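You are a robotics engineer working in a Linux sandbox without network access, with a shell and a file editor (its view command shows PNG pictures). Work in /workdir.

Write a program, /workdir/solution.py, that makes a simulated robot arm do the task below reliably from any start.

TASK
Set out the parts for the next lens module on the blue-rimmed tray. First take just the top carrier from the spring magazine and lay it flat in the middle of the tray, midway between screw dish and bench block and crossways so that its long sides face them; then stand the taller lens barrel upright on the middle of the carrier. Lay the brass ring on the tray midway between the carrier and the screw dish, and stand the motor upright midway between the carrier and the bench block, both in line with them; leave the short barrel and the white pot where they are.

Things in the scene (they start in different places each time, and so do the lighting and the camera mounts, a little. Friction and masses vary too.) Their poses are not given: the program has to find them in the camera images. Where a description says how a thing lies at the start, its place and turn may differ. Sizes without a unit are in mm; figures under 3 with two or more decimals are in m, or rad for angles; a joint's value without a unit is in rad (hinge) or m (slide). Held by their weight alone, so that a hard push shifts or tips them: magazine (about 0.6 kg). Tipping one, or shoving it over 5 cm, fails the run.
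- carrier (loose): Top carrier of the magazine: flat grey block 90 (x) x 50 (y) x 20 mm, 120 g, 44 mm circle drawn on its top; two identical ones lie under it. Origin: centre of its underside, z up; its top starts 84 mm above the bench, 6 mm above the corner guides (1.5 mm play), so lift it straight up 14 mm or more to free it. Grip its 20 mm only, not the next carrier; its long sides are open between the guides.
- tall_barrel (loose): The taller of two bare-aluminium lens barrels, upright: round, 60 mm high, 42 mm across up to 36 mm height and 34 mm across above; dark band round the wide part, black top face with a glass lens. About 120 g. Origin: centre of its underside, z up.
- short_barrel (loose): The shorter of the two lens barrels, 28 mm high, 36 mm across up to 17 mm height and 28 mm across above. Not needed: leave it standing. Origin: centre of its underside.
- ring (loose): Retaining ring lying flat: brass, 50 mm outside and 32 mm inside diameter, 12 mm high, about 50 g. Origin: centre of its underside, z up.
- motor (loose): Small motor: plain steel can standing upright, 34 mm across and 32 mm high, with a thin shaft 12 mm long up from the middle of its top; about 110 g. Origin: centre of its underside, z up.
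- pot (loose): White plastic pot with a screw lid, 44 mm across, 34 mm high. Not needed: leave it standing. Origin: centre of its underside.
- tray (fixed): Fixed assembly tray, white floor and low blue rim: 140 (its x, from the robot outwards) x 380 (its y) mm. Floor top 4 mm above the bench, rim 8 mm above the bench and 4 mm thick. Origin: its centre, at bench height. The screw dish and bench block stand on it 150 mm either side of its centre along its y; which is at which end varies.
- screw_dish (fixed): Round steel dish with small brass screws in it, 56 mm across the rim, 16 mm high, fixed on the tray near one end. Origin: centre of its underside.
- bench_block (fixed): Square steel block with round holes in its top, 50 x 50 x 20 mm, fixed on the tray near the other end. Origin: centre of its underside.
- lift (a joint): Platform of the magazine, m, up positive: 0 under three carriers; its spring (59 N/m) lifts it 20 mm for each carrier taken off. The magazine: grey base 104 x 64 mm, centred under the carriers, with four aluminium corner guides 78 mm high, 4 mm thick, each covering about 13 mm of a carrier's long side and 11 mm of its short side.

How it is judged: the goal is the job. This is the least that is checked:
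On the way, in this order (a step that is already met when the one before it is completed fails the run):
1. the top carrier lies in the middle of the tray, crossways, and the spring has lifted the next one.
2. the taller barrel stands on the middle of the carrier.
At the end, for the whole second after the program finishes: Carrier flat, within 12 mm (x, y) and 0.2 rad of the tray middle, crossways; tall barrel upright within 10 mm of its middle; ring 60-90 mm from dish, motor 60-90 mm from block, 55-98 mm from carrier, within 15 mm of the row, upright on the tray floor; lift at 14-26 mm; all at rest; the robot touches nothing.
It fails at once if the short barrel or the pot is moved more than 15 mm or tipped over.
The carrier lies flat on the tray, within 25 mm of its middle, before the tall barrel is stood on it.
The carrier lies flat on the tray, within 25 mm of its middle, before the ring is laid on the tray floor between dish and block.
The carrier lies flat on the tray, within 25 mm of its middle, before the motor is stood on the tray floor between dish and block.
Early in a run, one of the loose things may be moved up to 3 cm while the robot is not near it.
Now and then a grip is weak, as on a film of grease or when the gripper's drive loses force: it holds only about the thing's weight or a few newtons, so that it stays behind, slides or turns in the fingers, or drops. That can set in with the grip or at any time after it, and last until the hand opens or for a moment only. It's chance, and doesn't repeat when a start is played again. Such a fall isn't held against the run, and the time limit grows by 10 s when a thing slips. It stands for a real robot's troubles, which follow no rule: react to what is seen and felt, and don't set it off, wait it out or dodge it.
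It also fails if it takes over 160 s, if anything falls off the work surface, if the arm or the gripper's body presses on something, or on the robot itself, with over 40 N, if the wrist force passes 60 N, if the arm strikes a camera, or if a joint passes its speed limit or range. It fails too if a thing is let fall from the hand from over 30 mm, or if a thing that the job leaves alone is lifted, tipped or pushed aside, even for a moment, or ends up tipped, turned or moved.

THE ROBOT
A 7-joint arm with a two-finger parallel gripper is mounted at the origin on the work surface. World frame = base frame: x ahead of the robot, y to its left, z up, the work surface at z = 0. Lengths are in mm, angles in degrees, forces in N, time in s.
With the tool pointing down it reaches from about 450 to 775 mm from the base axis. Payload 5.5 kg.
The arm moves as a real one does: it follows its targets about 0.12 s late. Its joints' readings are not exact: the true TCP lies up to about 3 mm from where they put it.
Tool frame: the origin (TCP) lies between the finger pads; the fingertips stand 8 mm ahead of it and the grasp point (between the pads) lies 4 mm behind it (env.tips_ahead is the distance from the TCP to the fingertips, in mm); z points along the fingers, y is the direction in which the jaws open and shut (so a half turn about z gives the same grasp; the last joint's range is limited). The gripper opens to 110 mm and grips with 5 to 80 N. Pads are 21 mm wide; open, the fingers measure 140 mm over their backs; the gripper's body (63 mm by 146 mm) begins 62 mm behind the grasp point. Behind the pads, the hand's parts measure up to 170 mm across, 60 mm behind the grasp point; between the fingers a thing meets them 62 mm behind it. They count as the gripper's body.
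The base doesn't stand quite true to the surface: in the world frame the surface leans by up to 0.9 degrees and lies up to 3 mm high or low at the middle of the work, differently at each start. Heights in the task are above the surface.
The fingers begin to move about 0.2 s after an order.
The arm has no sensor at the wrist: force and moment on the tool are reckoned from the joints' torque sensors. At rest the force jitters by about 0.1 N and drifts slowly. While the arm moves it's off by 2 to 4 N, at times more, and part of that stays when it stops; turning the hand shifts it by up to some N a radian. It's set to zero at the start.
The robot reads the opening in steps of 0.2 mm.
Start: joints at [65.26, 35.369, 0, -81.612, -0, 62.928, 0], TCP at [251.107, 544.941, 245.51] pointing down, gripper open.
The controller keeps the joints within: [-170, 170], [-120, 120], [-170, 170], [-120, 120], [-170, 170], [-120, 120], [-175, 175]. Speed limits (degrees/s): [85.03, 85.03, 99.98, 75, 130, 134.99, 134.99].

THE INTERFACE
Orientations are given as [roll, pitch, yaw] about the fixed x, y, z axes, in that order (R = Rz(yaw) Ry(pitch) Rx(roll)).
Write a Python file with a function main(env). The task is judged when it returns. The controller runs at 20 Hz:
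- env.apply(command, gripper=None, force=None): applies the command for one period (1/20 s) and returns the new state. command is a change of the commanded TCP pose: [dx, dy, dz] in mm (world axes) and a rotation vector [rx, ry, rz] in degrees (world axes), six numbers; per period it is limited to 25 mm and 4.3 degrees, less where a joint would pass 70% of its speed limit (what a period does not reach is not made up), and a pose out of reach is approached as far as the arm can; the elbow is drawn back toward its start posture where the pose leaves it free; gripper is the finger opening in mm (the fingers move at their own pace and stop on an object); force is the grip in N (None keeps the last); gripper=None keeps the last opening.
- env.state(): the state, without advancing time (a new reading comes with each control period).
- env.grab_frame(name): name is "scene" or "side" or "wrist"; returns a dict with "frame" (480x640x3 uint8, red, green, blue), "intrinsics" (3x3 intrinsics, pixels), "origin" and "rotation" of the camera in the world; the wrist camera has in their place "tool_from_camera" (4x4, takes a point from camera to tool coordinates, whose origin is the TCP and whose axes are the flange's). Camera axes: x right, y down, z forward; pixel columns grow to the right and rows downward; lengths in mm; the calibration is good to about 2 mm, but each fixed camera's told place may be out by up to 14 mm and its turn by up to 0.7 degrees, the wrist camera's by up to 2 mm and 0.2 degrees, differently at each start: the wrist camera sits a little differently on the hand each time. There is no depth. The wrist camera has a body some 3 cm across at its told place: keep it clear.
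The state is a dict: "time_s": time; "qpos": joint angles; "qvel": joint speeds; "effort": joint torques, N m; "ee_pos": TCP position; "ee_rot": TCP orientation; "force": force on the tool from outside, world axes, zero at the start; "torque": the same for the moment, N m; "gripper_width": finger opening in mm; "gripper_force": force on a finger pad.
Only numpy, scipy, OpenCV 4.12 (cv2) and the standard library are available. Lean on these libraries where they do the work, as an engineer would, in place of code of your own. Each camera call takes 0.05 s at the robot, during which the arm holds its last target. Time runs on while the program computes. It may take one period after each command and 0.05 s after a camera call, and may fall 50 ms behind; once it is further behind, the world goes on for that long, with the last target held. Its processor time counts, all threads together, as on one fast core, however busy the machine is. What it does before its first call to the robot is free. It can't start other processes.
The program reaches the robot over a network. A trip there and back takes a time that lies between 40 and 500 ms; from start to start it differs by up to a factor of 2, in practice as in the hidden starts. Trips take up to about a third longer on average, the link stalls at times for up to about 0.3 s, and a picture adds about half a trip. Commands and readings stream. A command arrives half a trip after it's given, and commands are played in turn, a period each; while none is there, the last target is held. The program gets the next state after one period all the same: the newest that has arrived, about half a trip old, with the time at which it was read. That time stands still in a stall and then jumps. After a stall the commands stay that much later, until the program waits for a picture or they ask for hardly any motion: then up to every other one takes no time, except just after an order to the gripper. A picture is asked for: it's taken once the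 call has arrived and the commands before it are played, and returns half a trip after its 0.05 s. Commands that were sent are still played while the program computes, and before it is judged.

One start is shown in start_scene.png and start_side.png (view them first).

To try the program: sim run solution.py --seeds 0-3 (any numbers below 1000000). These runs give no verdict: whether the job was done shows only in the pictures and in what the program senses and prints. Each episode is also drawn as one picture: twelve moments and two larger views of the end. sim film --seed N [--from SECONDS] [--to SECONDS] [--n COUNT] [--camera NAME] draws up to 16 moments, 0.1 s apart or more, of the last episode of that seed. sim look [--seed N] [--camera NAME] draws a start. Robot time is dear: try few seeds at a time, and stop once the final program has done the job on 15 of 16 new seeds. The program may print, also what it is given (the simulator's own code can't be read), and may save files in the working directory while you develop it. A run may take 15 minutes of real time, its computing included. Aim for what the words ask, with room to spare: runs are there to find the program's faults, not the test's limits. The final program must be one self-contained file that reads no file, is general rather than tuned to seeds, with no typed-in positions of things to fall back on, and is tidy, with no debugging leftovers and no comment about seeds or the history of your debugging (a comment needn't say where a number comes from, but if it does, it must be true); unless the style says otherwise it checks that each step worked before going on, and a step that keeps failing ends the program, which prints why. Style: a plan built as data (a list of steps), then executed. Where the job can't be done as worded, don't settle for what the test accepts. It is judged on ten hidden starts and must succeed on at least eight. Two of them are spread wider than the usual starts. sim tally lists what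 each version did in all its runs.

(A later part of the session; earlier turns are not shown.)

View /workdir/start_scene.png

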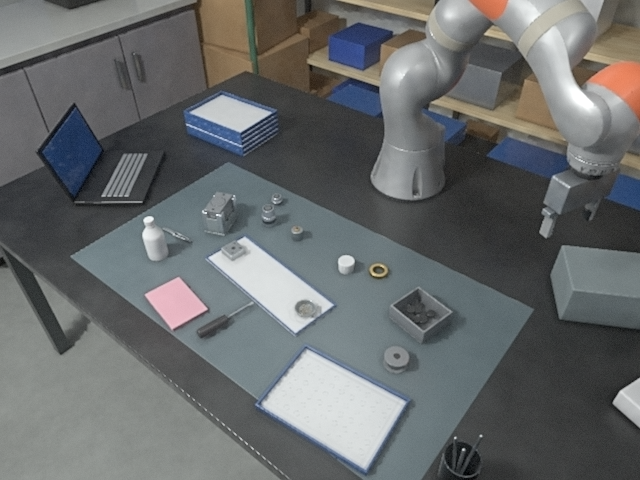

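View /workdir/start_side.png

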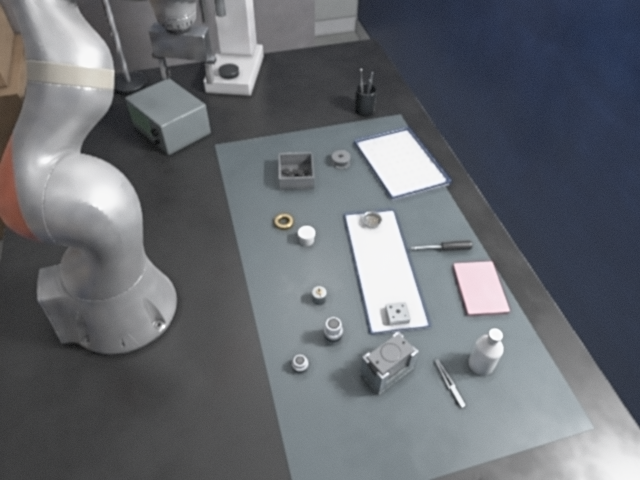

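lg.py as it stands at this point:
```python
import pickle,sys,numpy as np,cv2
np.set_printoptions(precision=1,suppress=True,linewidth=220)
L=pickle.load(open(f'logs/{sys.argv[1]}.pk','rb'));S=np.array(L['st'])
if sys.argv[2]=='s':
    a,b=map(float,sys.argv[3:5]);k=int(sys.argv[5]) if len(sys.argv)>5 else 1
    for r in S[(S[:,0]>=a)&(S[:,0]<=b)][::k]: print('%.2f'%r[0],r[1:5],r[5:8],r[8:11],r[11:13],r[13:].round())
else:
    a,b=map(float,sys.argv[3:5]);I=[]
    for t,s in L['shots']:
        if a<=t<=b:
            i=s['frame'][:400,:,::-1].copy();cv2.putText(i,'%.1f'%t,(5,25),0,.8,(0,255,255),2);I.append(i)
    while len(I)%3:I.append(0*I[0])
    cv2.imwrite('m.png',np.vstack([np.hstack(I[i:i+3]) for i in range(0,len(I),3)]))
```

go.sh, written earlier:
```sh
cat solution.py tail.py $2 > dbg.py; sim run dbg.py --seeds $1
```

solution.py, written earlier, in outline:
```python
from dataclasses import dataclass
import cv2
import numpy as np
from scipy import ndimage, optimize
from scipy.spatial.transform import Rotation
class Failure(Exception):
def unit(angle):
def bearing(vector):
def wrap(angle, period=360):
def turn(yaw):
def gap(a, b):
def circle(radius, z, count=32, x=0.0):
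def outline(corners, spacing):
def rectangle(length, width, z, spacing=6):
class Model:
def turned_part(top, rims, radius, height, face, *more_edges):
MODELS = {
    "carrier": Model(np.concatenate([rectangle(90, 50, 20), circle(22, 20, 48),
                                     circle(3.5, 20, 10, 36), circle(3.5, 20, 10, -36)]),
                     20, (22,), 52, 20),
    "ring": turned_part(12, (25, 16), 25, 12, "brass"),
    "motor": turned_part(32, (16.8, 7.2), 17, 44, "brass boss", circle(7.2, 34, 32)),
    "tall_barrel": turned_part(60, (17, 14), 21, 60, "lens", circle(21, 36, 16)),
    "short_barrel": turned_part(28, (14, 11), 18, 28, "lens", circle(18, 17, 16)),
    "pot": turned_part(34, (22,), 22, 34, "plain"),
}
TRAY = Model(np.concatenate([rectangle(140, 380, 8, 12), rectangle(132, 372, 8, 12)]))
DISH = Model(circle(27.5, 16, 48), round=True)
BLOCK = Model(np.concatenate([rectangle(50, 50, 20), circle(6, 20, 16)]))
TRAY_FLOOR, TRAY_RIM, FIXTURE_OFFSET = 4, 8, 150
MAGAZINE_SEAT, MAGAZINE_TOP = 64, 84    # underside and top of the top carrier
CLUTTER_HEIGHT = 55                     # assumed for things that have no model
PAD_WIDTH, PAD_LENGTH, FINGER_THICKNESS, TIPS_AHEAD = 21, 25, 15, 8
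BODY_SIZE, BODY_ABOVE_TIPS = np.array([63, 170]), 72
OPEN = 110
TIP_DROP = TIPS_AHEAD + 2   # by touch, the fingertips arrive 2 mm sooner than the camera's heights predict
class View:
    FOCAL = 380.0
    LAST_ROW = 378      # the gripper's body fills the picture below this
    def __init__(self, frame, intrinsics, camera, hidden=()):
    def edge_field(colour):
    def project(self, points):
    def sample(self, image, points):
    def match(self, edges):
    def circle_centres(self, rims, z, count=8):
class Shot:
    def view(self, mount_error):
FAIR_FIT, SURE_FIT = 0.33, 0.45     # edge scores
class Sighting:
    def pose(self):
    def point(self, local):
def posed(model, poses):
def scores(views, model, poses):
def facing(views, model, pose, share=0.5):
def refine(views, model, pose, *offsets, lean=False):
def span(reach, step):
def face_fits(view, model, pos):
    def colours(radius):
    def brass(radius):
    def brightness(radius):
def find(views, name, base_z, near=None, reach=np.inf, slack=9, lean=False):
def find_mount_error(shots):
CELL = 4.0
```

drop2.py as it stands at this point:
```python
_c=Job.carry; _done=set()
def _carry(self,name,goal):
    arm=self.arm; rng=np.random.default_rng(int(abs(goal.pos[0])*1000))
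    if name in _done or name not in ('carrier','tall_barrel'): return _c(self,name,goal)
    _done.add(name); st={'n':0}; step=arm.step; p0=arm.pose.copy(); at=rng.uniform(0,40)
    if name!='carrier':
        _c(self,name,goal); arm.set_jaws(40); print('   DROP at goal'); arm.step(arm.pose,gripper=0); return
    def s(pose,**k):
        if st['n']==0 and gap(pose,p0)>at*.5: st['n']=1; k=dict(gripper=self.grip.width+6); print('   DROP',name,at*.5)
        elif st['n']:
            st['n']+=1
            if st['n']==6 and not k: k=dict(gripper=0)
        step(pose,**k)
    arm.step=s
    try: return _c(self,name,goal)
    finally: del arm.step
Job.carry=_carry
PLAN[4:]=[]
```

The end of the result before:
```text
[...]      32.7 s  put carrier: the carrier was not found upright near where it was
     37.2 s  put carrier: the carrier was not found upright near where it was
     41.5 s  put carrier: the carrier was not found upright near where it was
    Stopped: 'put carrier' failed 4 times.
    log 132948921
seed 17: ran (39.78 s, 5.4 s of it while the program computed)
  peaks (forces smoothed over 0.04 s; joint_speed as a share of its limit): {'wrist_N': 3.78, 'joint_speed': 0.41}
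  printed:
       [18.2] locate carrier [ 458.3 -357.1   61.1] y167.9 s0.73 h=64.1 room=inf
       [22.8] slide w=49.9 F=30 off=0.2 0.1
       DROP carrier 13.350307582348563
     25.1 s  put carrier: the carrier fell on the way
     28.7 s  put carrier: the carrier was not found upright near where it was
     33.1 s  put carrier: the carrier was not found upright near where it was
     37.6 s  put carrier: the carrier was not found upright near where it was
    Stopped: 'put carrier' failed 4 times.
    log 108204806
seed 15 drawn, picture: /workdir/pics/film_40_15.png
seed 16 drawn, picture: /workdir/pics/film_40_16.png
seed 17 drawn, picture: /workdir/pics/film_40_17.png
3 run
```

```bash
cd /workdir; python3 lg.py 122546230 i 27.8 32; cp m.png a.png;  python3 lg.py 132948921 i 29.1 32.8; cp m.png b.png; python3 lg.py 108204806 i 25.2 28.8; python3 -c "
import cv2,numpy as np
cv2.imwrite('m.png',np.vstack([cv2.imread(f)[-400:] for f in ('a.png','b.png','m.png')]))"
```

View /workdir/m.png

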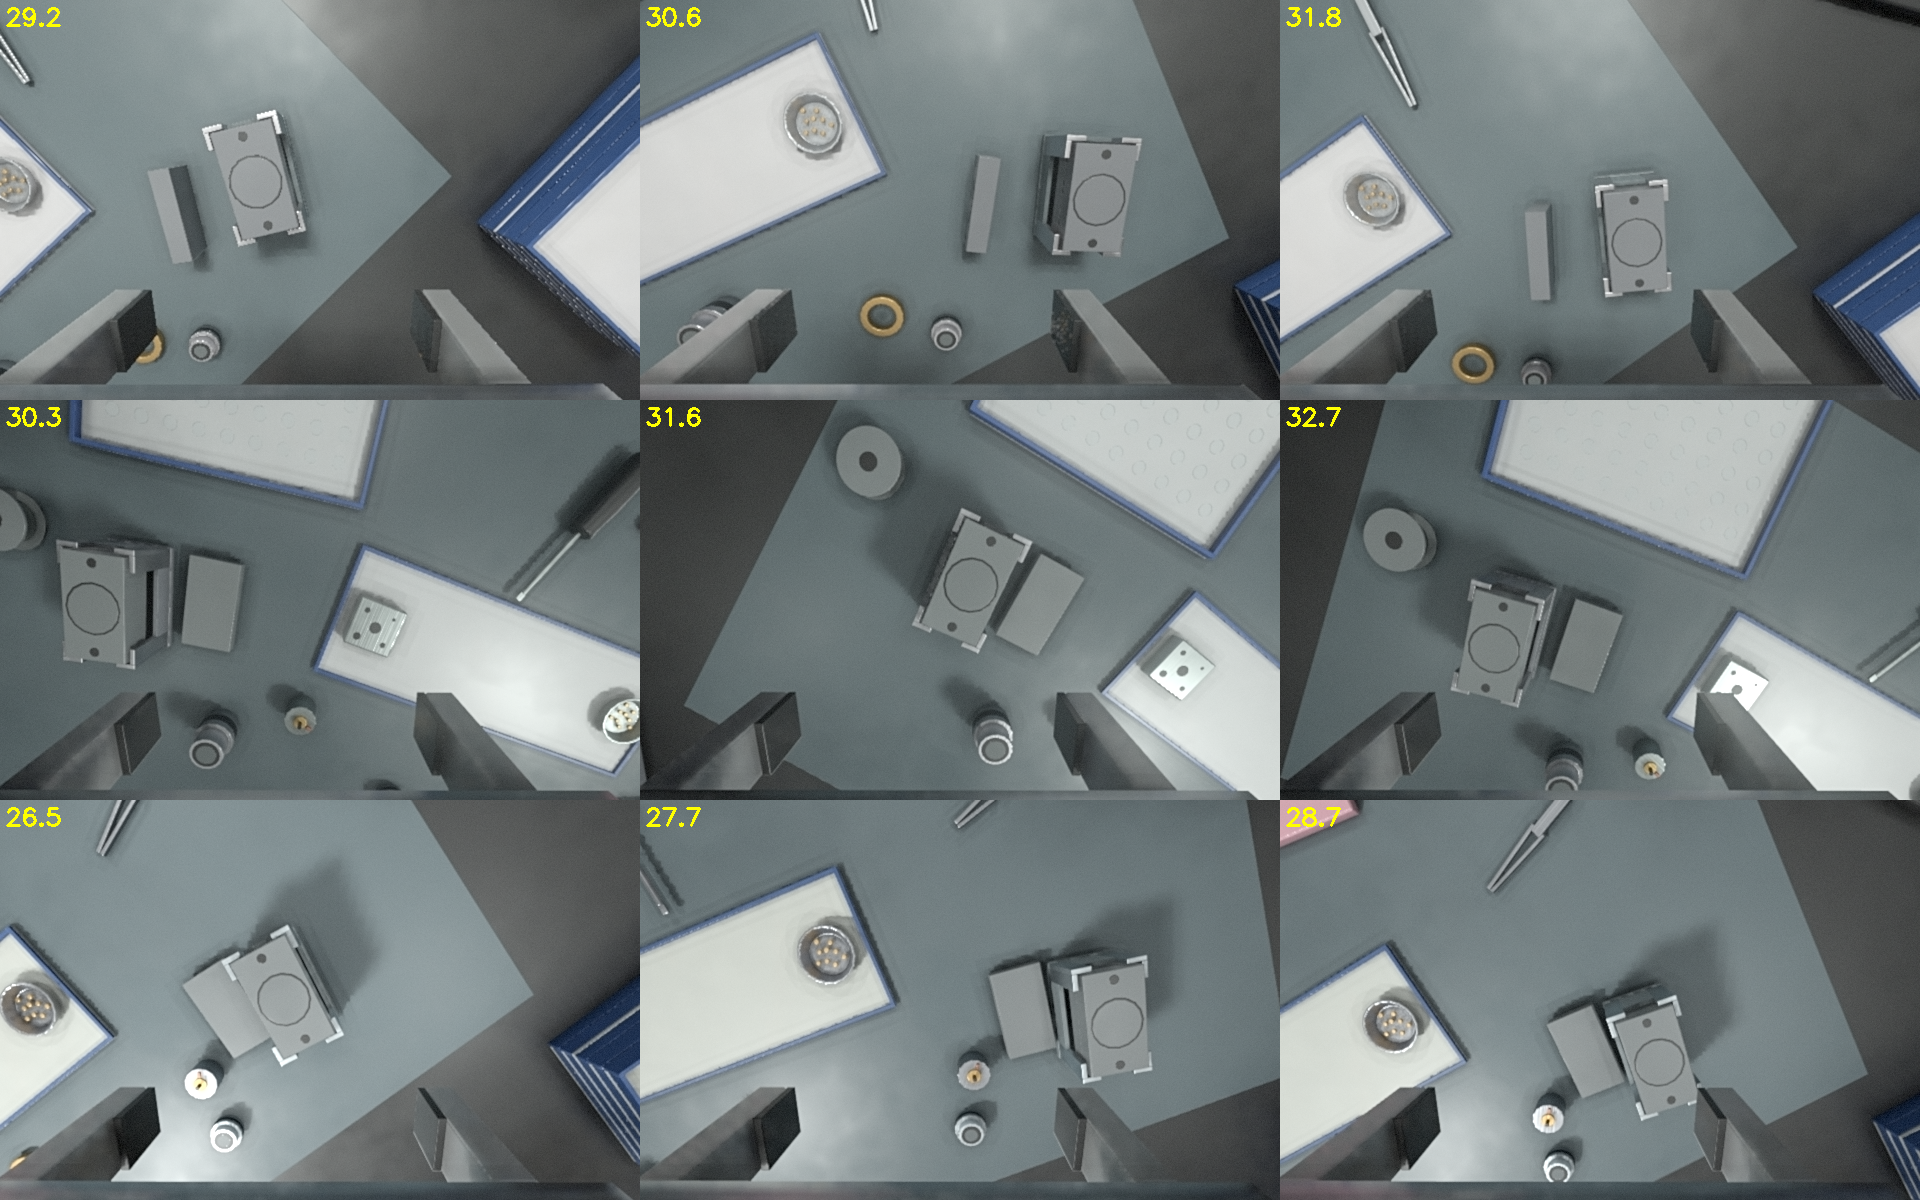

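```bash
cd /workdir; sed -i "s/not in ('carrier','tall_barrel')/!='tall_barrel'/" drop2.py; sh go.sh 15 drop2.py | cut -c1-200 | grep -v survey; python3 - <<'E'
import ast,re
s=open('solution.py').read()
t=ast.parse(s)
names=[n.name for n in ast.walk(t) if isinstance(n,(ast.FunctionDef,ast.ClassDef))]+re.findall(r'\b[A-Z][A-Z_]{2,}\b',s)
print('unused:',[n for n in set(names) if len(re.findall(r'\b'+n+r'\b',s))<2])
E
sed -n '1,/^# -* the arm/p' solution.py | grep -n '#'
```

```text
seed 15: ran (53.2 s, 4.31 s of it while the program computed)
  peaks (forces smoothed over 0.04 s; joint_speed as a share of its limit): {'wrist_N': 17.86, 'joint_speed': 0.41}
  printed:
       [20.2] locate carrier [ 434.6 -422.6   56.3] y145.9 s0.76 h=64.2 room=inf
       [25.4] slide w=49.9 F=30 off=0.2 1.3
       [31.1] slide w=49.9 F=30 off=0.2 0.0
       [33.1] touch_down 3.1 above limit
       [35.6] confirm err [0.3 0.2 0. ] yaw -0.2 s0.69
     35.6 s  put carrier: done
     38.1 s  check_magazine: done
       [41.4] locate tall_barrel [509.3 -24.2  -3. ] y0.0 s0.73 h=0.0 room=inf
       [46.3] slide w=32.9 F=30 off=0.5 0.0
       DROP at goal
       [49.8] slide w=0.5 F=0 off=0.5 None
       [51.7] confirm err [-0.2 -1.5  0. ] yaw 0.0 s0.62
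     51.7 s  put tall_barrel: done
    All parts are set out.
    log 122546230
seed 15 drawn, picture: /workdir/pics/film_41_15.png
1 run
unused: ['TCP', 'BORDER_REPLICATE', 'MORPH_ELLIPSE', 'main', 'MORPH_CLOSE']
21:# ---------------------------------------------------------------- geometry and models
68:    edges: np.ndarray       # origin at the centre of the underside
69:    top: float = 0.0        # height of the top face
70:    rims: tuple = ()        # radii of the circles on the top face
71:    radius: float = 0.0     # largest radius
72:    height: float = 0.0     # overall height
73:    face: str = ""          # what the top looks like, see face_fits
96:MAGAZINE_SEAT, MAGAZINE_TOP = 64, 84    # underside and top of the top carrier
97:CLUTTER_HEIGHT = 55                     # assumed for things that have no model
102:TIP_DROP = TIPS_AHEAD + 2   # by touch, the fingertips arrive 2 mm sooner than the camera's heights predict
105:# ---------------------------------------------------------------- pictures
111:    LAST_ROW = 378      # the gripper's body fills the picture below this
179:    mount: np.ndarray       # the camera's told pose in the tool frame
195:# ---------------------------------------------------------------- finding things
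197:FAIR_FIT, SURE_FIT = 0.33, 0.45     # edge scores
397:# ---------------------------------------------------------------- keeping clear of things
466:# ---------------------------------------------------------------- the arm
```

```bash
cd /workdir; sim run solution.py --seeds 200-207 > f1.txt; grep -v ': done' f1.txt | grep -v printed | sed 's/  peaks.*limit)//'
```

```text
seed 200: ran (92.6 s, 5.61 s of it while the program computed)
: {'wrist_N': 18.66, 'joint_speed': 0.47}
             the carrier is 2.2 mm from its place
             the tall_barrel is 0.7 mm from its place
             the ring is 0.9 mm from its place
             the motor is 1.8 mm from its place
    All parts are set out.
seed 201: ran (98.57 s, 5.8 s of it while the program computed)
: {'wrist_N': 21.15, 'joint_speed': 0.5}
             the carrier is 0.8 mm from its place
             the tall_barrel is 0.4 mm from its place
             the ring is 2.5 mm from its place
             the motor is 0.7 mm from its place
    All parts are set out.
seed 202: ran (93.32 s, 5.72 s of it while the program computed)
: {'wrist_N': 20.47, 'joint_speed': 0.47}
             the carrier is 0.9 mm from its place
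             the tall_barrel is 0.4 mm from its place
             the ring is 0.6 mm from its place
             the motor is 1.8 mm from its place
    All parts are set out.
seed 203: ran (91.01 s, 5.7 s of it while the program computed)
: {'wrist_N': 13.27, 'joint_speed': 0.5}
             the carrier is 1.3 mm from its place
             the tall_barrel is 0.4 mm from its place
             the ring is 1.3 mm from its place
             the motor is 1.0 mm from its place
    All parts are set out.
seed 204: ran (98.91 s, 6.26 s of it while the program computed)
: {'wrist_N': 19.12, 'joint_speed': 0.51}
     76.8 s  put motor: the grip on the motor gave way as it was lifted
             the carrier is 0.6 mm from its place
             the tall_barrel is 0.7 mm from its place
             the ring is 0.6 mm from its place
             the motor is 0.1 mm from its place
    All parts are set out.
seed 205: ran (88.9 s, 5.86 s of it while the program computed)
: {'wrist_N': 19.61, 'joint_speed': 0.52}
             the carrier is 0.6 mm from its place
             the tall_barrel is 0.4 mm from its place
             the ring is 1.2 mm from its place
             the motor is 1.3 mm from its place
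    All parts are set out.
seed 206: ran (91.91 s, 5.82 s of it while the program computed)
: {'wrist_N': 19.68, 'joint_speed': 0.51}
             the carrier is 1.3 mm from its place
             the tall_barrel is 0.5 mm from its place
             the ring is 0.7 mm from its place
             the motor is 0.9 mm from its place
    All parts are set out.
seed 207: ran (102.24 s, 5.62 s of it while the program computed)
: {'wrist_N': 20.5, 'joint_speed': 0.5}
             the carrier is 1.3 mm from its place
             the tall_barrel is 0.4 mm from its place
             the ring is 0.7 mm from its place
             the motor is 1.9 mm from its place
    All parts are set out.
seed 200 drawn, picture: /workdir/pics/film_49_200.png
seed 201 drawn, picture: /workdir/pics/film_49_201.png
seed 202 drawn, picture: /workdir/pics/film_49_202.png
seed 203 drawn, picture: /workdir/pics/film_49_203.png
seed 204 drawn, picture: /workdir/pics/film_49_204.png
seed 205 drawn, picture: /workdir/pics/film_49_205.png
seed 206 drawn, picture: /workdir/pics/film_49_206.png
seed 207 drawn, picture: /workdir/pics/film_49_207.png
8 run
```

```bash
cd /workdir; sim run solution.py --seeds 208-215 > f2.txt; grep -v ': done' f2.txt | grep -v -e printed -e drawn| sed 's/  peaks.*limit)//'; python3 -c "
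import cv2,glob,numpy as np
I=[cv2.resize(cv2.imread(glob.glob(f'pics/film_*_{s}.png')[0])[675:],(960,360)) for s in range(200,216)]
for k in (0,1): cv2.imwrite(f'e{k}.png',np.vstack([np.hstack(I[8*k+i:8*k+i+2]) for i in range(0,8,2)]))"; sim tally
```

View /workdir/e0.png

View /workdir/e1.png

```text
seed 208: ran (92.54 s, 5.17 s of it while the program computed)
: {'wrist_N': 17.2, 'joint_speed': 0.45}
             the carrier is 1.4 mm from its place
             the tall_barrel is 0.4 mm from its place
             the ring is 1.9 mm from its place
             the motor is 2.2 mm from its place
    All parts are set out.
seed 209: ran (93.21 s, 6.03 s of it while the program computed)
: {'wrist_N': 22.7, 'joint_speed': 0.48}
             the carrier is 0.2 mm from its place
             the tall_barrel is 1.3 mm from its place
             the ring is 0.7 mm from its place
             the motor is 1.5 mm from its place
    All parts are set out.
seed 210: ran (101.62 s, 5.81 s of it while the program computed)
: {'wrist_N': 22.23, 'joint_speed': 0.5}
             the carrier is 1.4 mm from its place
             the tall_barrel is 0.8 mm from its place
             the ring is 2.8 mm from its place
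             the motor is 1.6 mm from its place
    All parts are set out.
seed 211: ran (95.32 s, 5.89 s of it while the program computed)
: {'wrist_N': 19.66, 'joint_speed': 0.47}
             the carrier is 0.9 mm from its place
             the tall_barrel is 0.3 mm from its place
             the ring is 1.6 mm from its place
             the motor is 2.0 mm from its place
    All parts are set out.
seed 212: ran (90.67 s, 6.23 s of it while the program computed)
: {'wrist_N': 21.01, 'joint_speed': 0.5}
             the carrier is 0.3 mm from its place
             the tall_barrel is 0.2 mm from its place
             the ring is 1.0 mm from its place
             the motor is 0.5 mm from its place
    All parts are set out.
seed 213: ran (92.24 s, 5.62 s of it while the program computed)
: {'wrist_N': 15.5, 'joint_speed': 0.51}
             the carrier is 0.5 mm from its place
             the tall_barrel is 1.1 mm from its place
             the ring is 0.7 mm from its place
             the motor is 2.1 mm from its place
    All parts are set out.
seed 214: ran (92.33 s, 5.97 s of it while the program computed)
: {'wrist_N': 14.54, 'joint_speed': 0.52}
             the carrier is 0.5 mm from its place
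             the tall_barrel is 0.4 mm from its place
             the ring is 1.5 mm from its place
             the motor is 2.6 mm from its place
    All parts are set out.
seed 215: ran (93.72 s, 5.77 s of it while the program computed)
: {'wrist_N': 22.37, 'joint_speed': 0.47}
             the carrier is 0.0 mm from its place
             the tall_barrel is 1.0 mm from its place
             the ring is 0.9 mm from its place
             the motor is 1.4 mm from its place
    All parts are set out.
8 run
version 1, survey.py: 1 runs, on seeds 0; peak wrist force 3 N, highest fall 0 mm, largest shift of a thing to be left alone 0 mm
version 2, survey.py: 8 runs, on seeds 1-8; peak wrist force 5 N, highest fall 0 mm, largest shift of a thing to be left alone 0 mm
version 3, dbg.py: 2 runs, on seeds 0-1; peak wrist force 62 N, highest fall 0 mm, largest shift of a thing to be left alone 20 mm
version 4, dbg.py: 4 runs, on seeds 1-4; peak wrist force 19 N, highest fall 0 mm, largest shift of a thing to be left alone 0 mm
version 5, dbg.py: 8 runs, on seeds 1-8; peak wrist force 22 N, highest fall 0 mm, largest shift of a thing to be left alone 20 mm
version 6, dbg.py: 6 runs, on seeds 9-14; peak wrist force 22 N, highest fall 21 mm, largest shift of a thing to be left alone 20 mm
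version 7, dbg.py: 8 runs, on seeds 100-107; peak wrist force 22 N, highest fall 0 mm, largest shift of a thing to be left alone 20 mm
version 8, dbg.py: 3 runs, on seeds 15-17; peak wrist force 5 N, highest fall 56 mm, largest shift of a thing to be left alone 20 mm
version 9, dbg.py: 1 runs, on seeds 15; peak wrist force 18 N, highest fall 7 mm, largest shift of a thing to be left alone 20 mm
version 10, solution.py as it stands: 16 runs, on seeds 200-215; peak wrist force 23 N, highest fall 0 mm, largest shift of a thing to be left alone 20 mm
```

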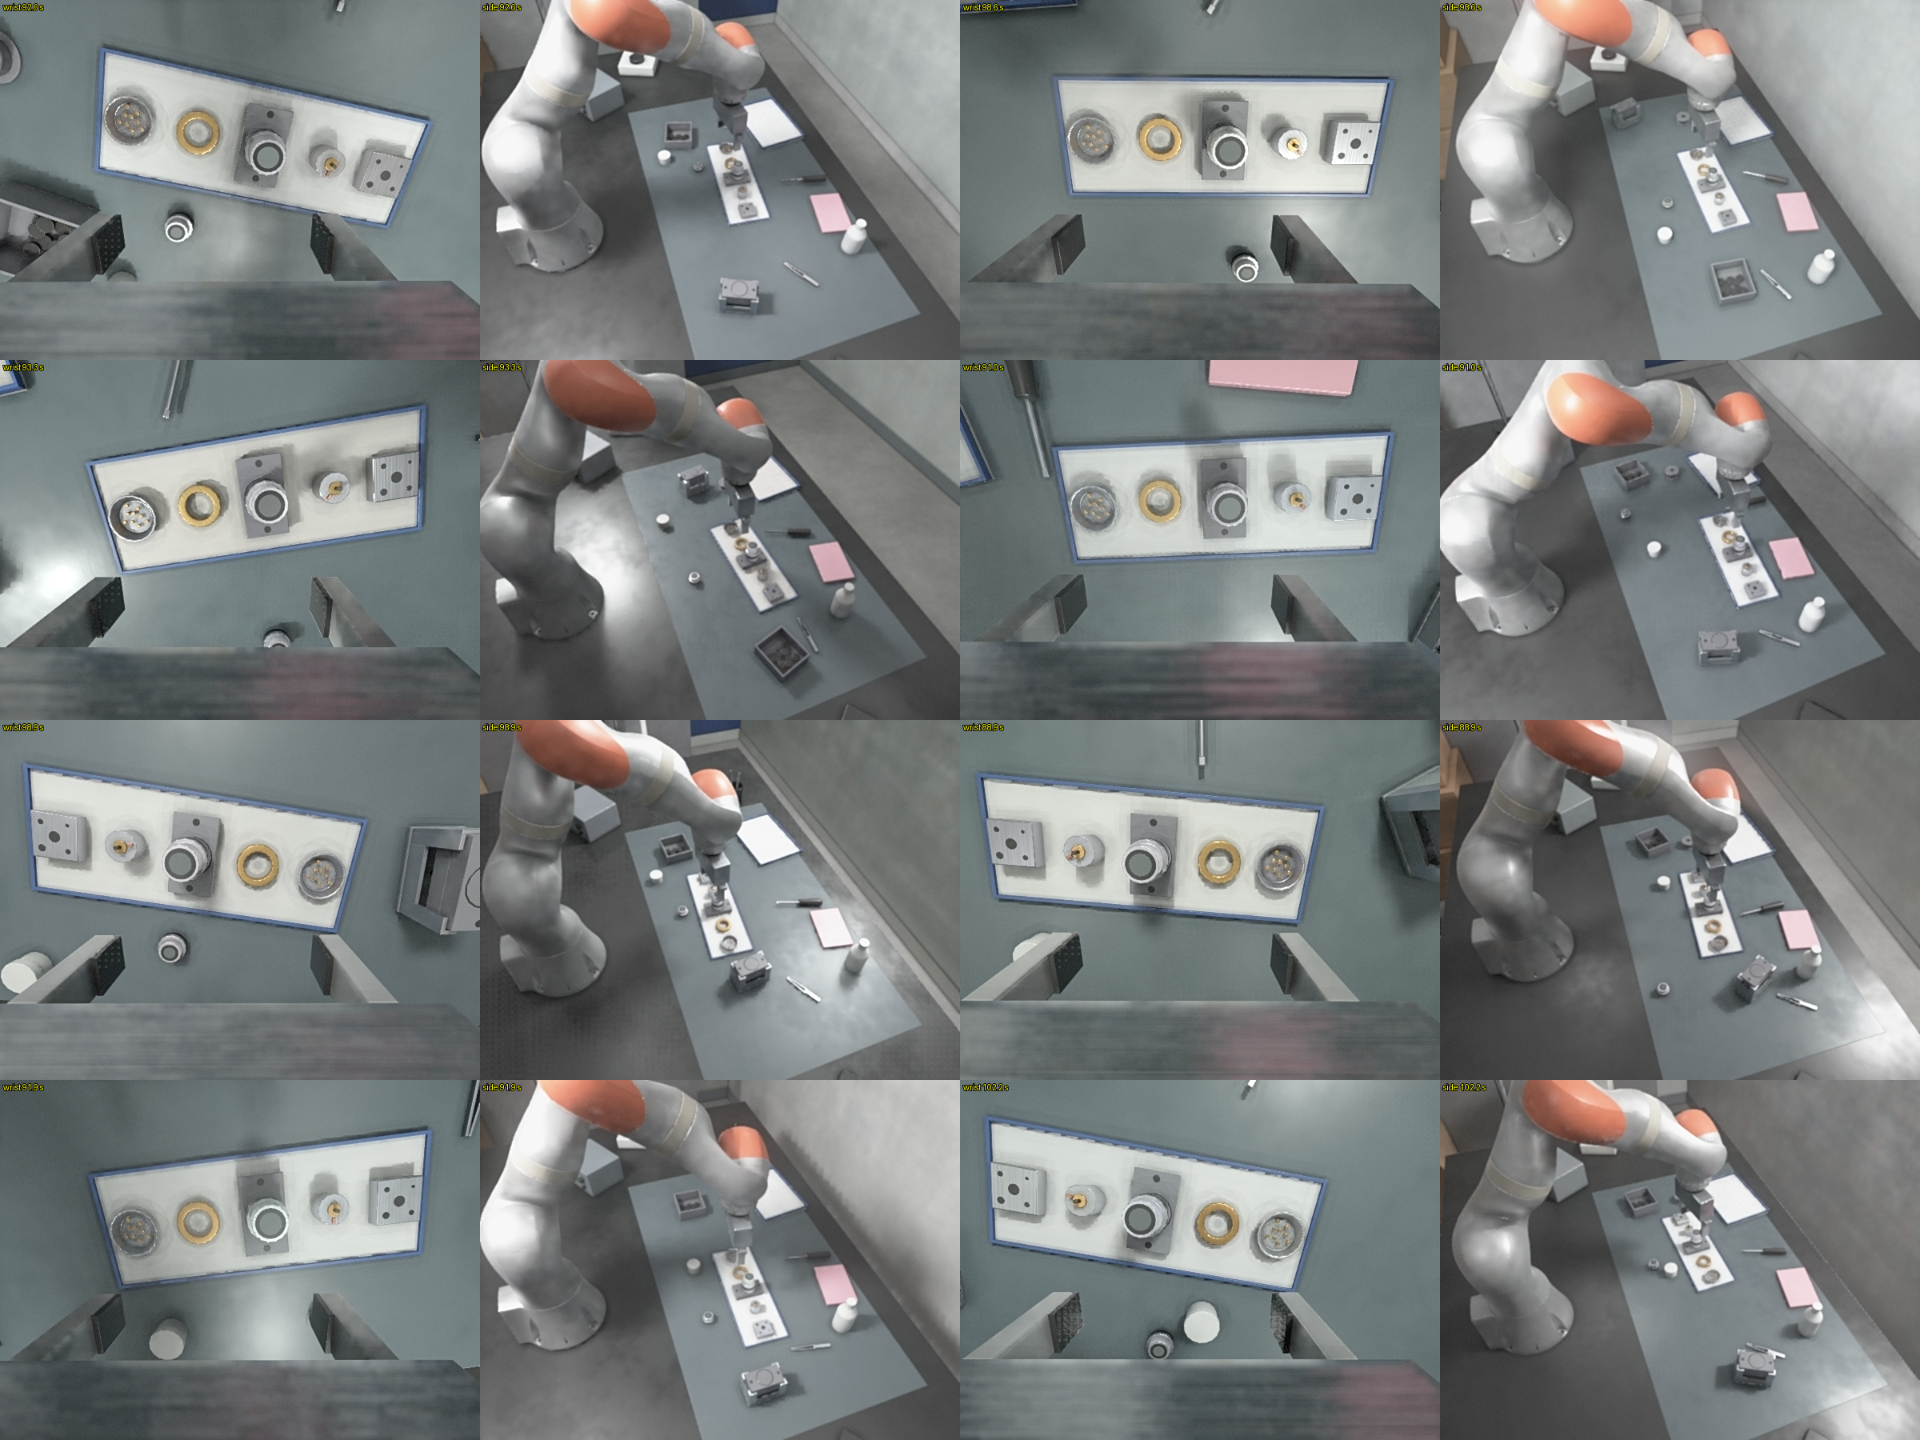

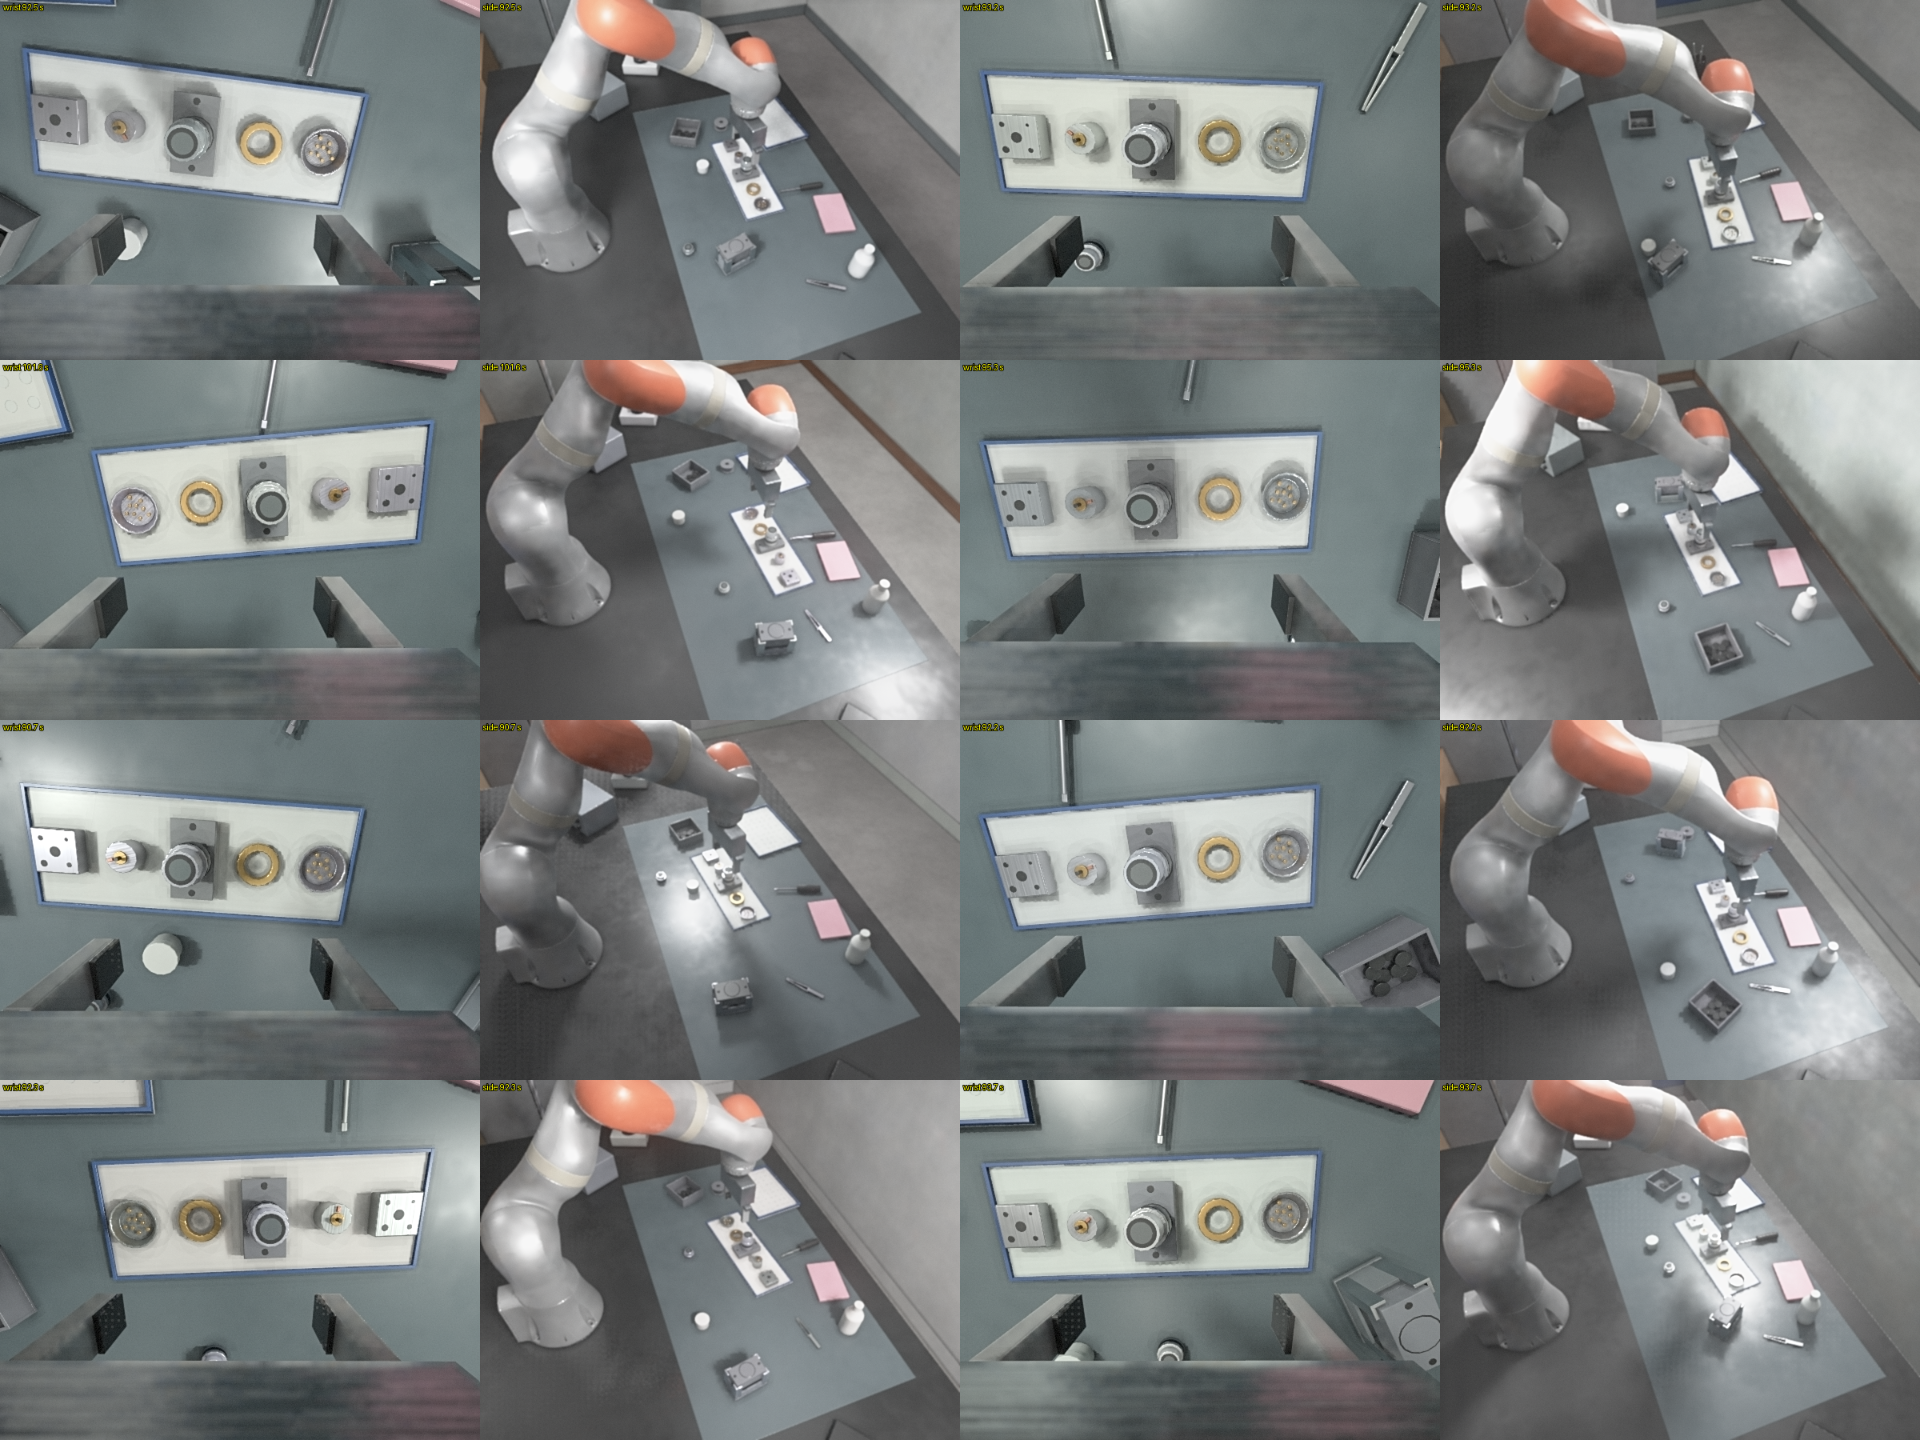

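```bash
cd /workdir; cat > t8.py <<'E'
from solution import *
import pickle,re
for k in re.findall(r'log (\d+)',open('r1.txt').read()):
    L=pickle.load(open(f'keep/{k}.pk','rb'))['shots'];S=[Shot(**s) for t,s in L];me=find_mount_error(S[:9]);V=[s.view(me) for s in S];o=[]
    for n in('pot','short_barrel'):
        f=find(V[:9],n,0);seen=[]
        for (t,_),v in zip(L[9:],V[9:]):
            if facing([v],MODELS[n],f.pose,.8):
                g=find([v],n,f.pos[2],f.pos,50,slack=3)
                if g and g.score>.55:
                    r=g.pos+[0,0,MODELS[n].top]-v.origin;seen.append((t,gap(g.pos+r/r[2]*(f.pos[2]-g.pos[2]),f.pos)))
        o.append(f'{n} max {max(d for t,d in seen):.1f} mm (last seen {seen[-1][0]:.0f} s)' if seen else n+' unseen')
    print(o)
E
python3 t8.py; mkdir -p dev; mv *.pk *.txt *.sh a.png b.png c.png m.png e?.png data keep logs $(ls *.py | grep -v '^solution.py') dev/; rm -rf __pycache__; ls; sim tally | tail -1
```

```text
['pot max 3.0 mm (last seen 57 s)', 'short_barrel max 2.8 mm (last seen 42 s)']
['pot max 0.4 mm (last seen 73 s)', 'short_barrel max 1.0 mm (last seen 90 s)']
['pot max 0.5 mm (last seen 53 s)', 'short_barrel max 2.2 mm (last seen 86 s)']
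['pot max 3.3 mm (last seen 38 s)', 'short_barrel max 2.3 mm (last seen 40 s)']
['pot max 2.6 mm (last seen 75 s)', 'short_barrel max 2.3 mm (last seen 92 s)']
['pot max 2.1 mm (last seen 56 s)', 'short_barrel max 2.5 mm (last seen 72 s)']
['pot max 2.5 mm (last seen 90 s)', 'short_barrel max 2.2 mm (last seen 61 s)']
['pot max 1.6 mm (last seen 89 s)', 'short_barrel max 1.1 mm (last seen 72 s)']
dev
pics
solution.py
start_scene.png
start_side.png
version 10, solution.py as it stands: 16 runs, on seeds 200-215; peak wrist force 23 N, highest fall 0 mm, largest shift of a thing to be left alone 20 mm
```

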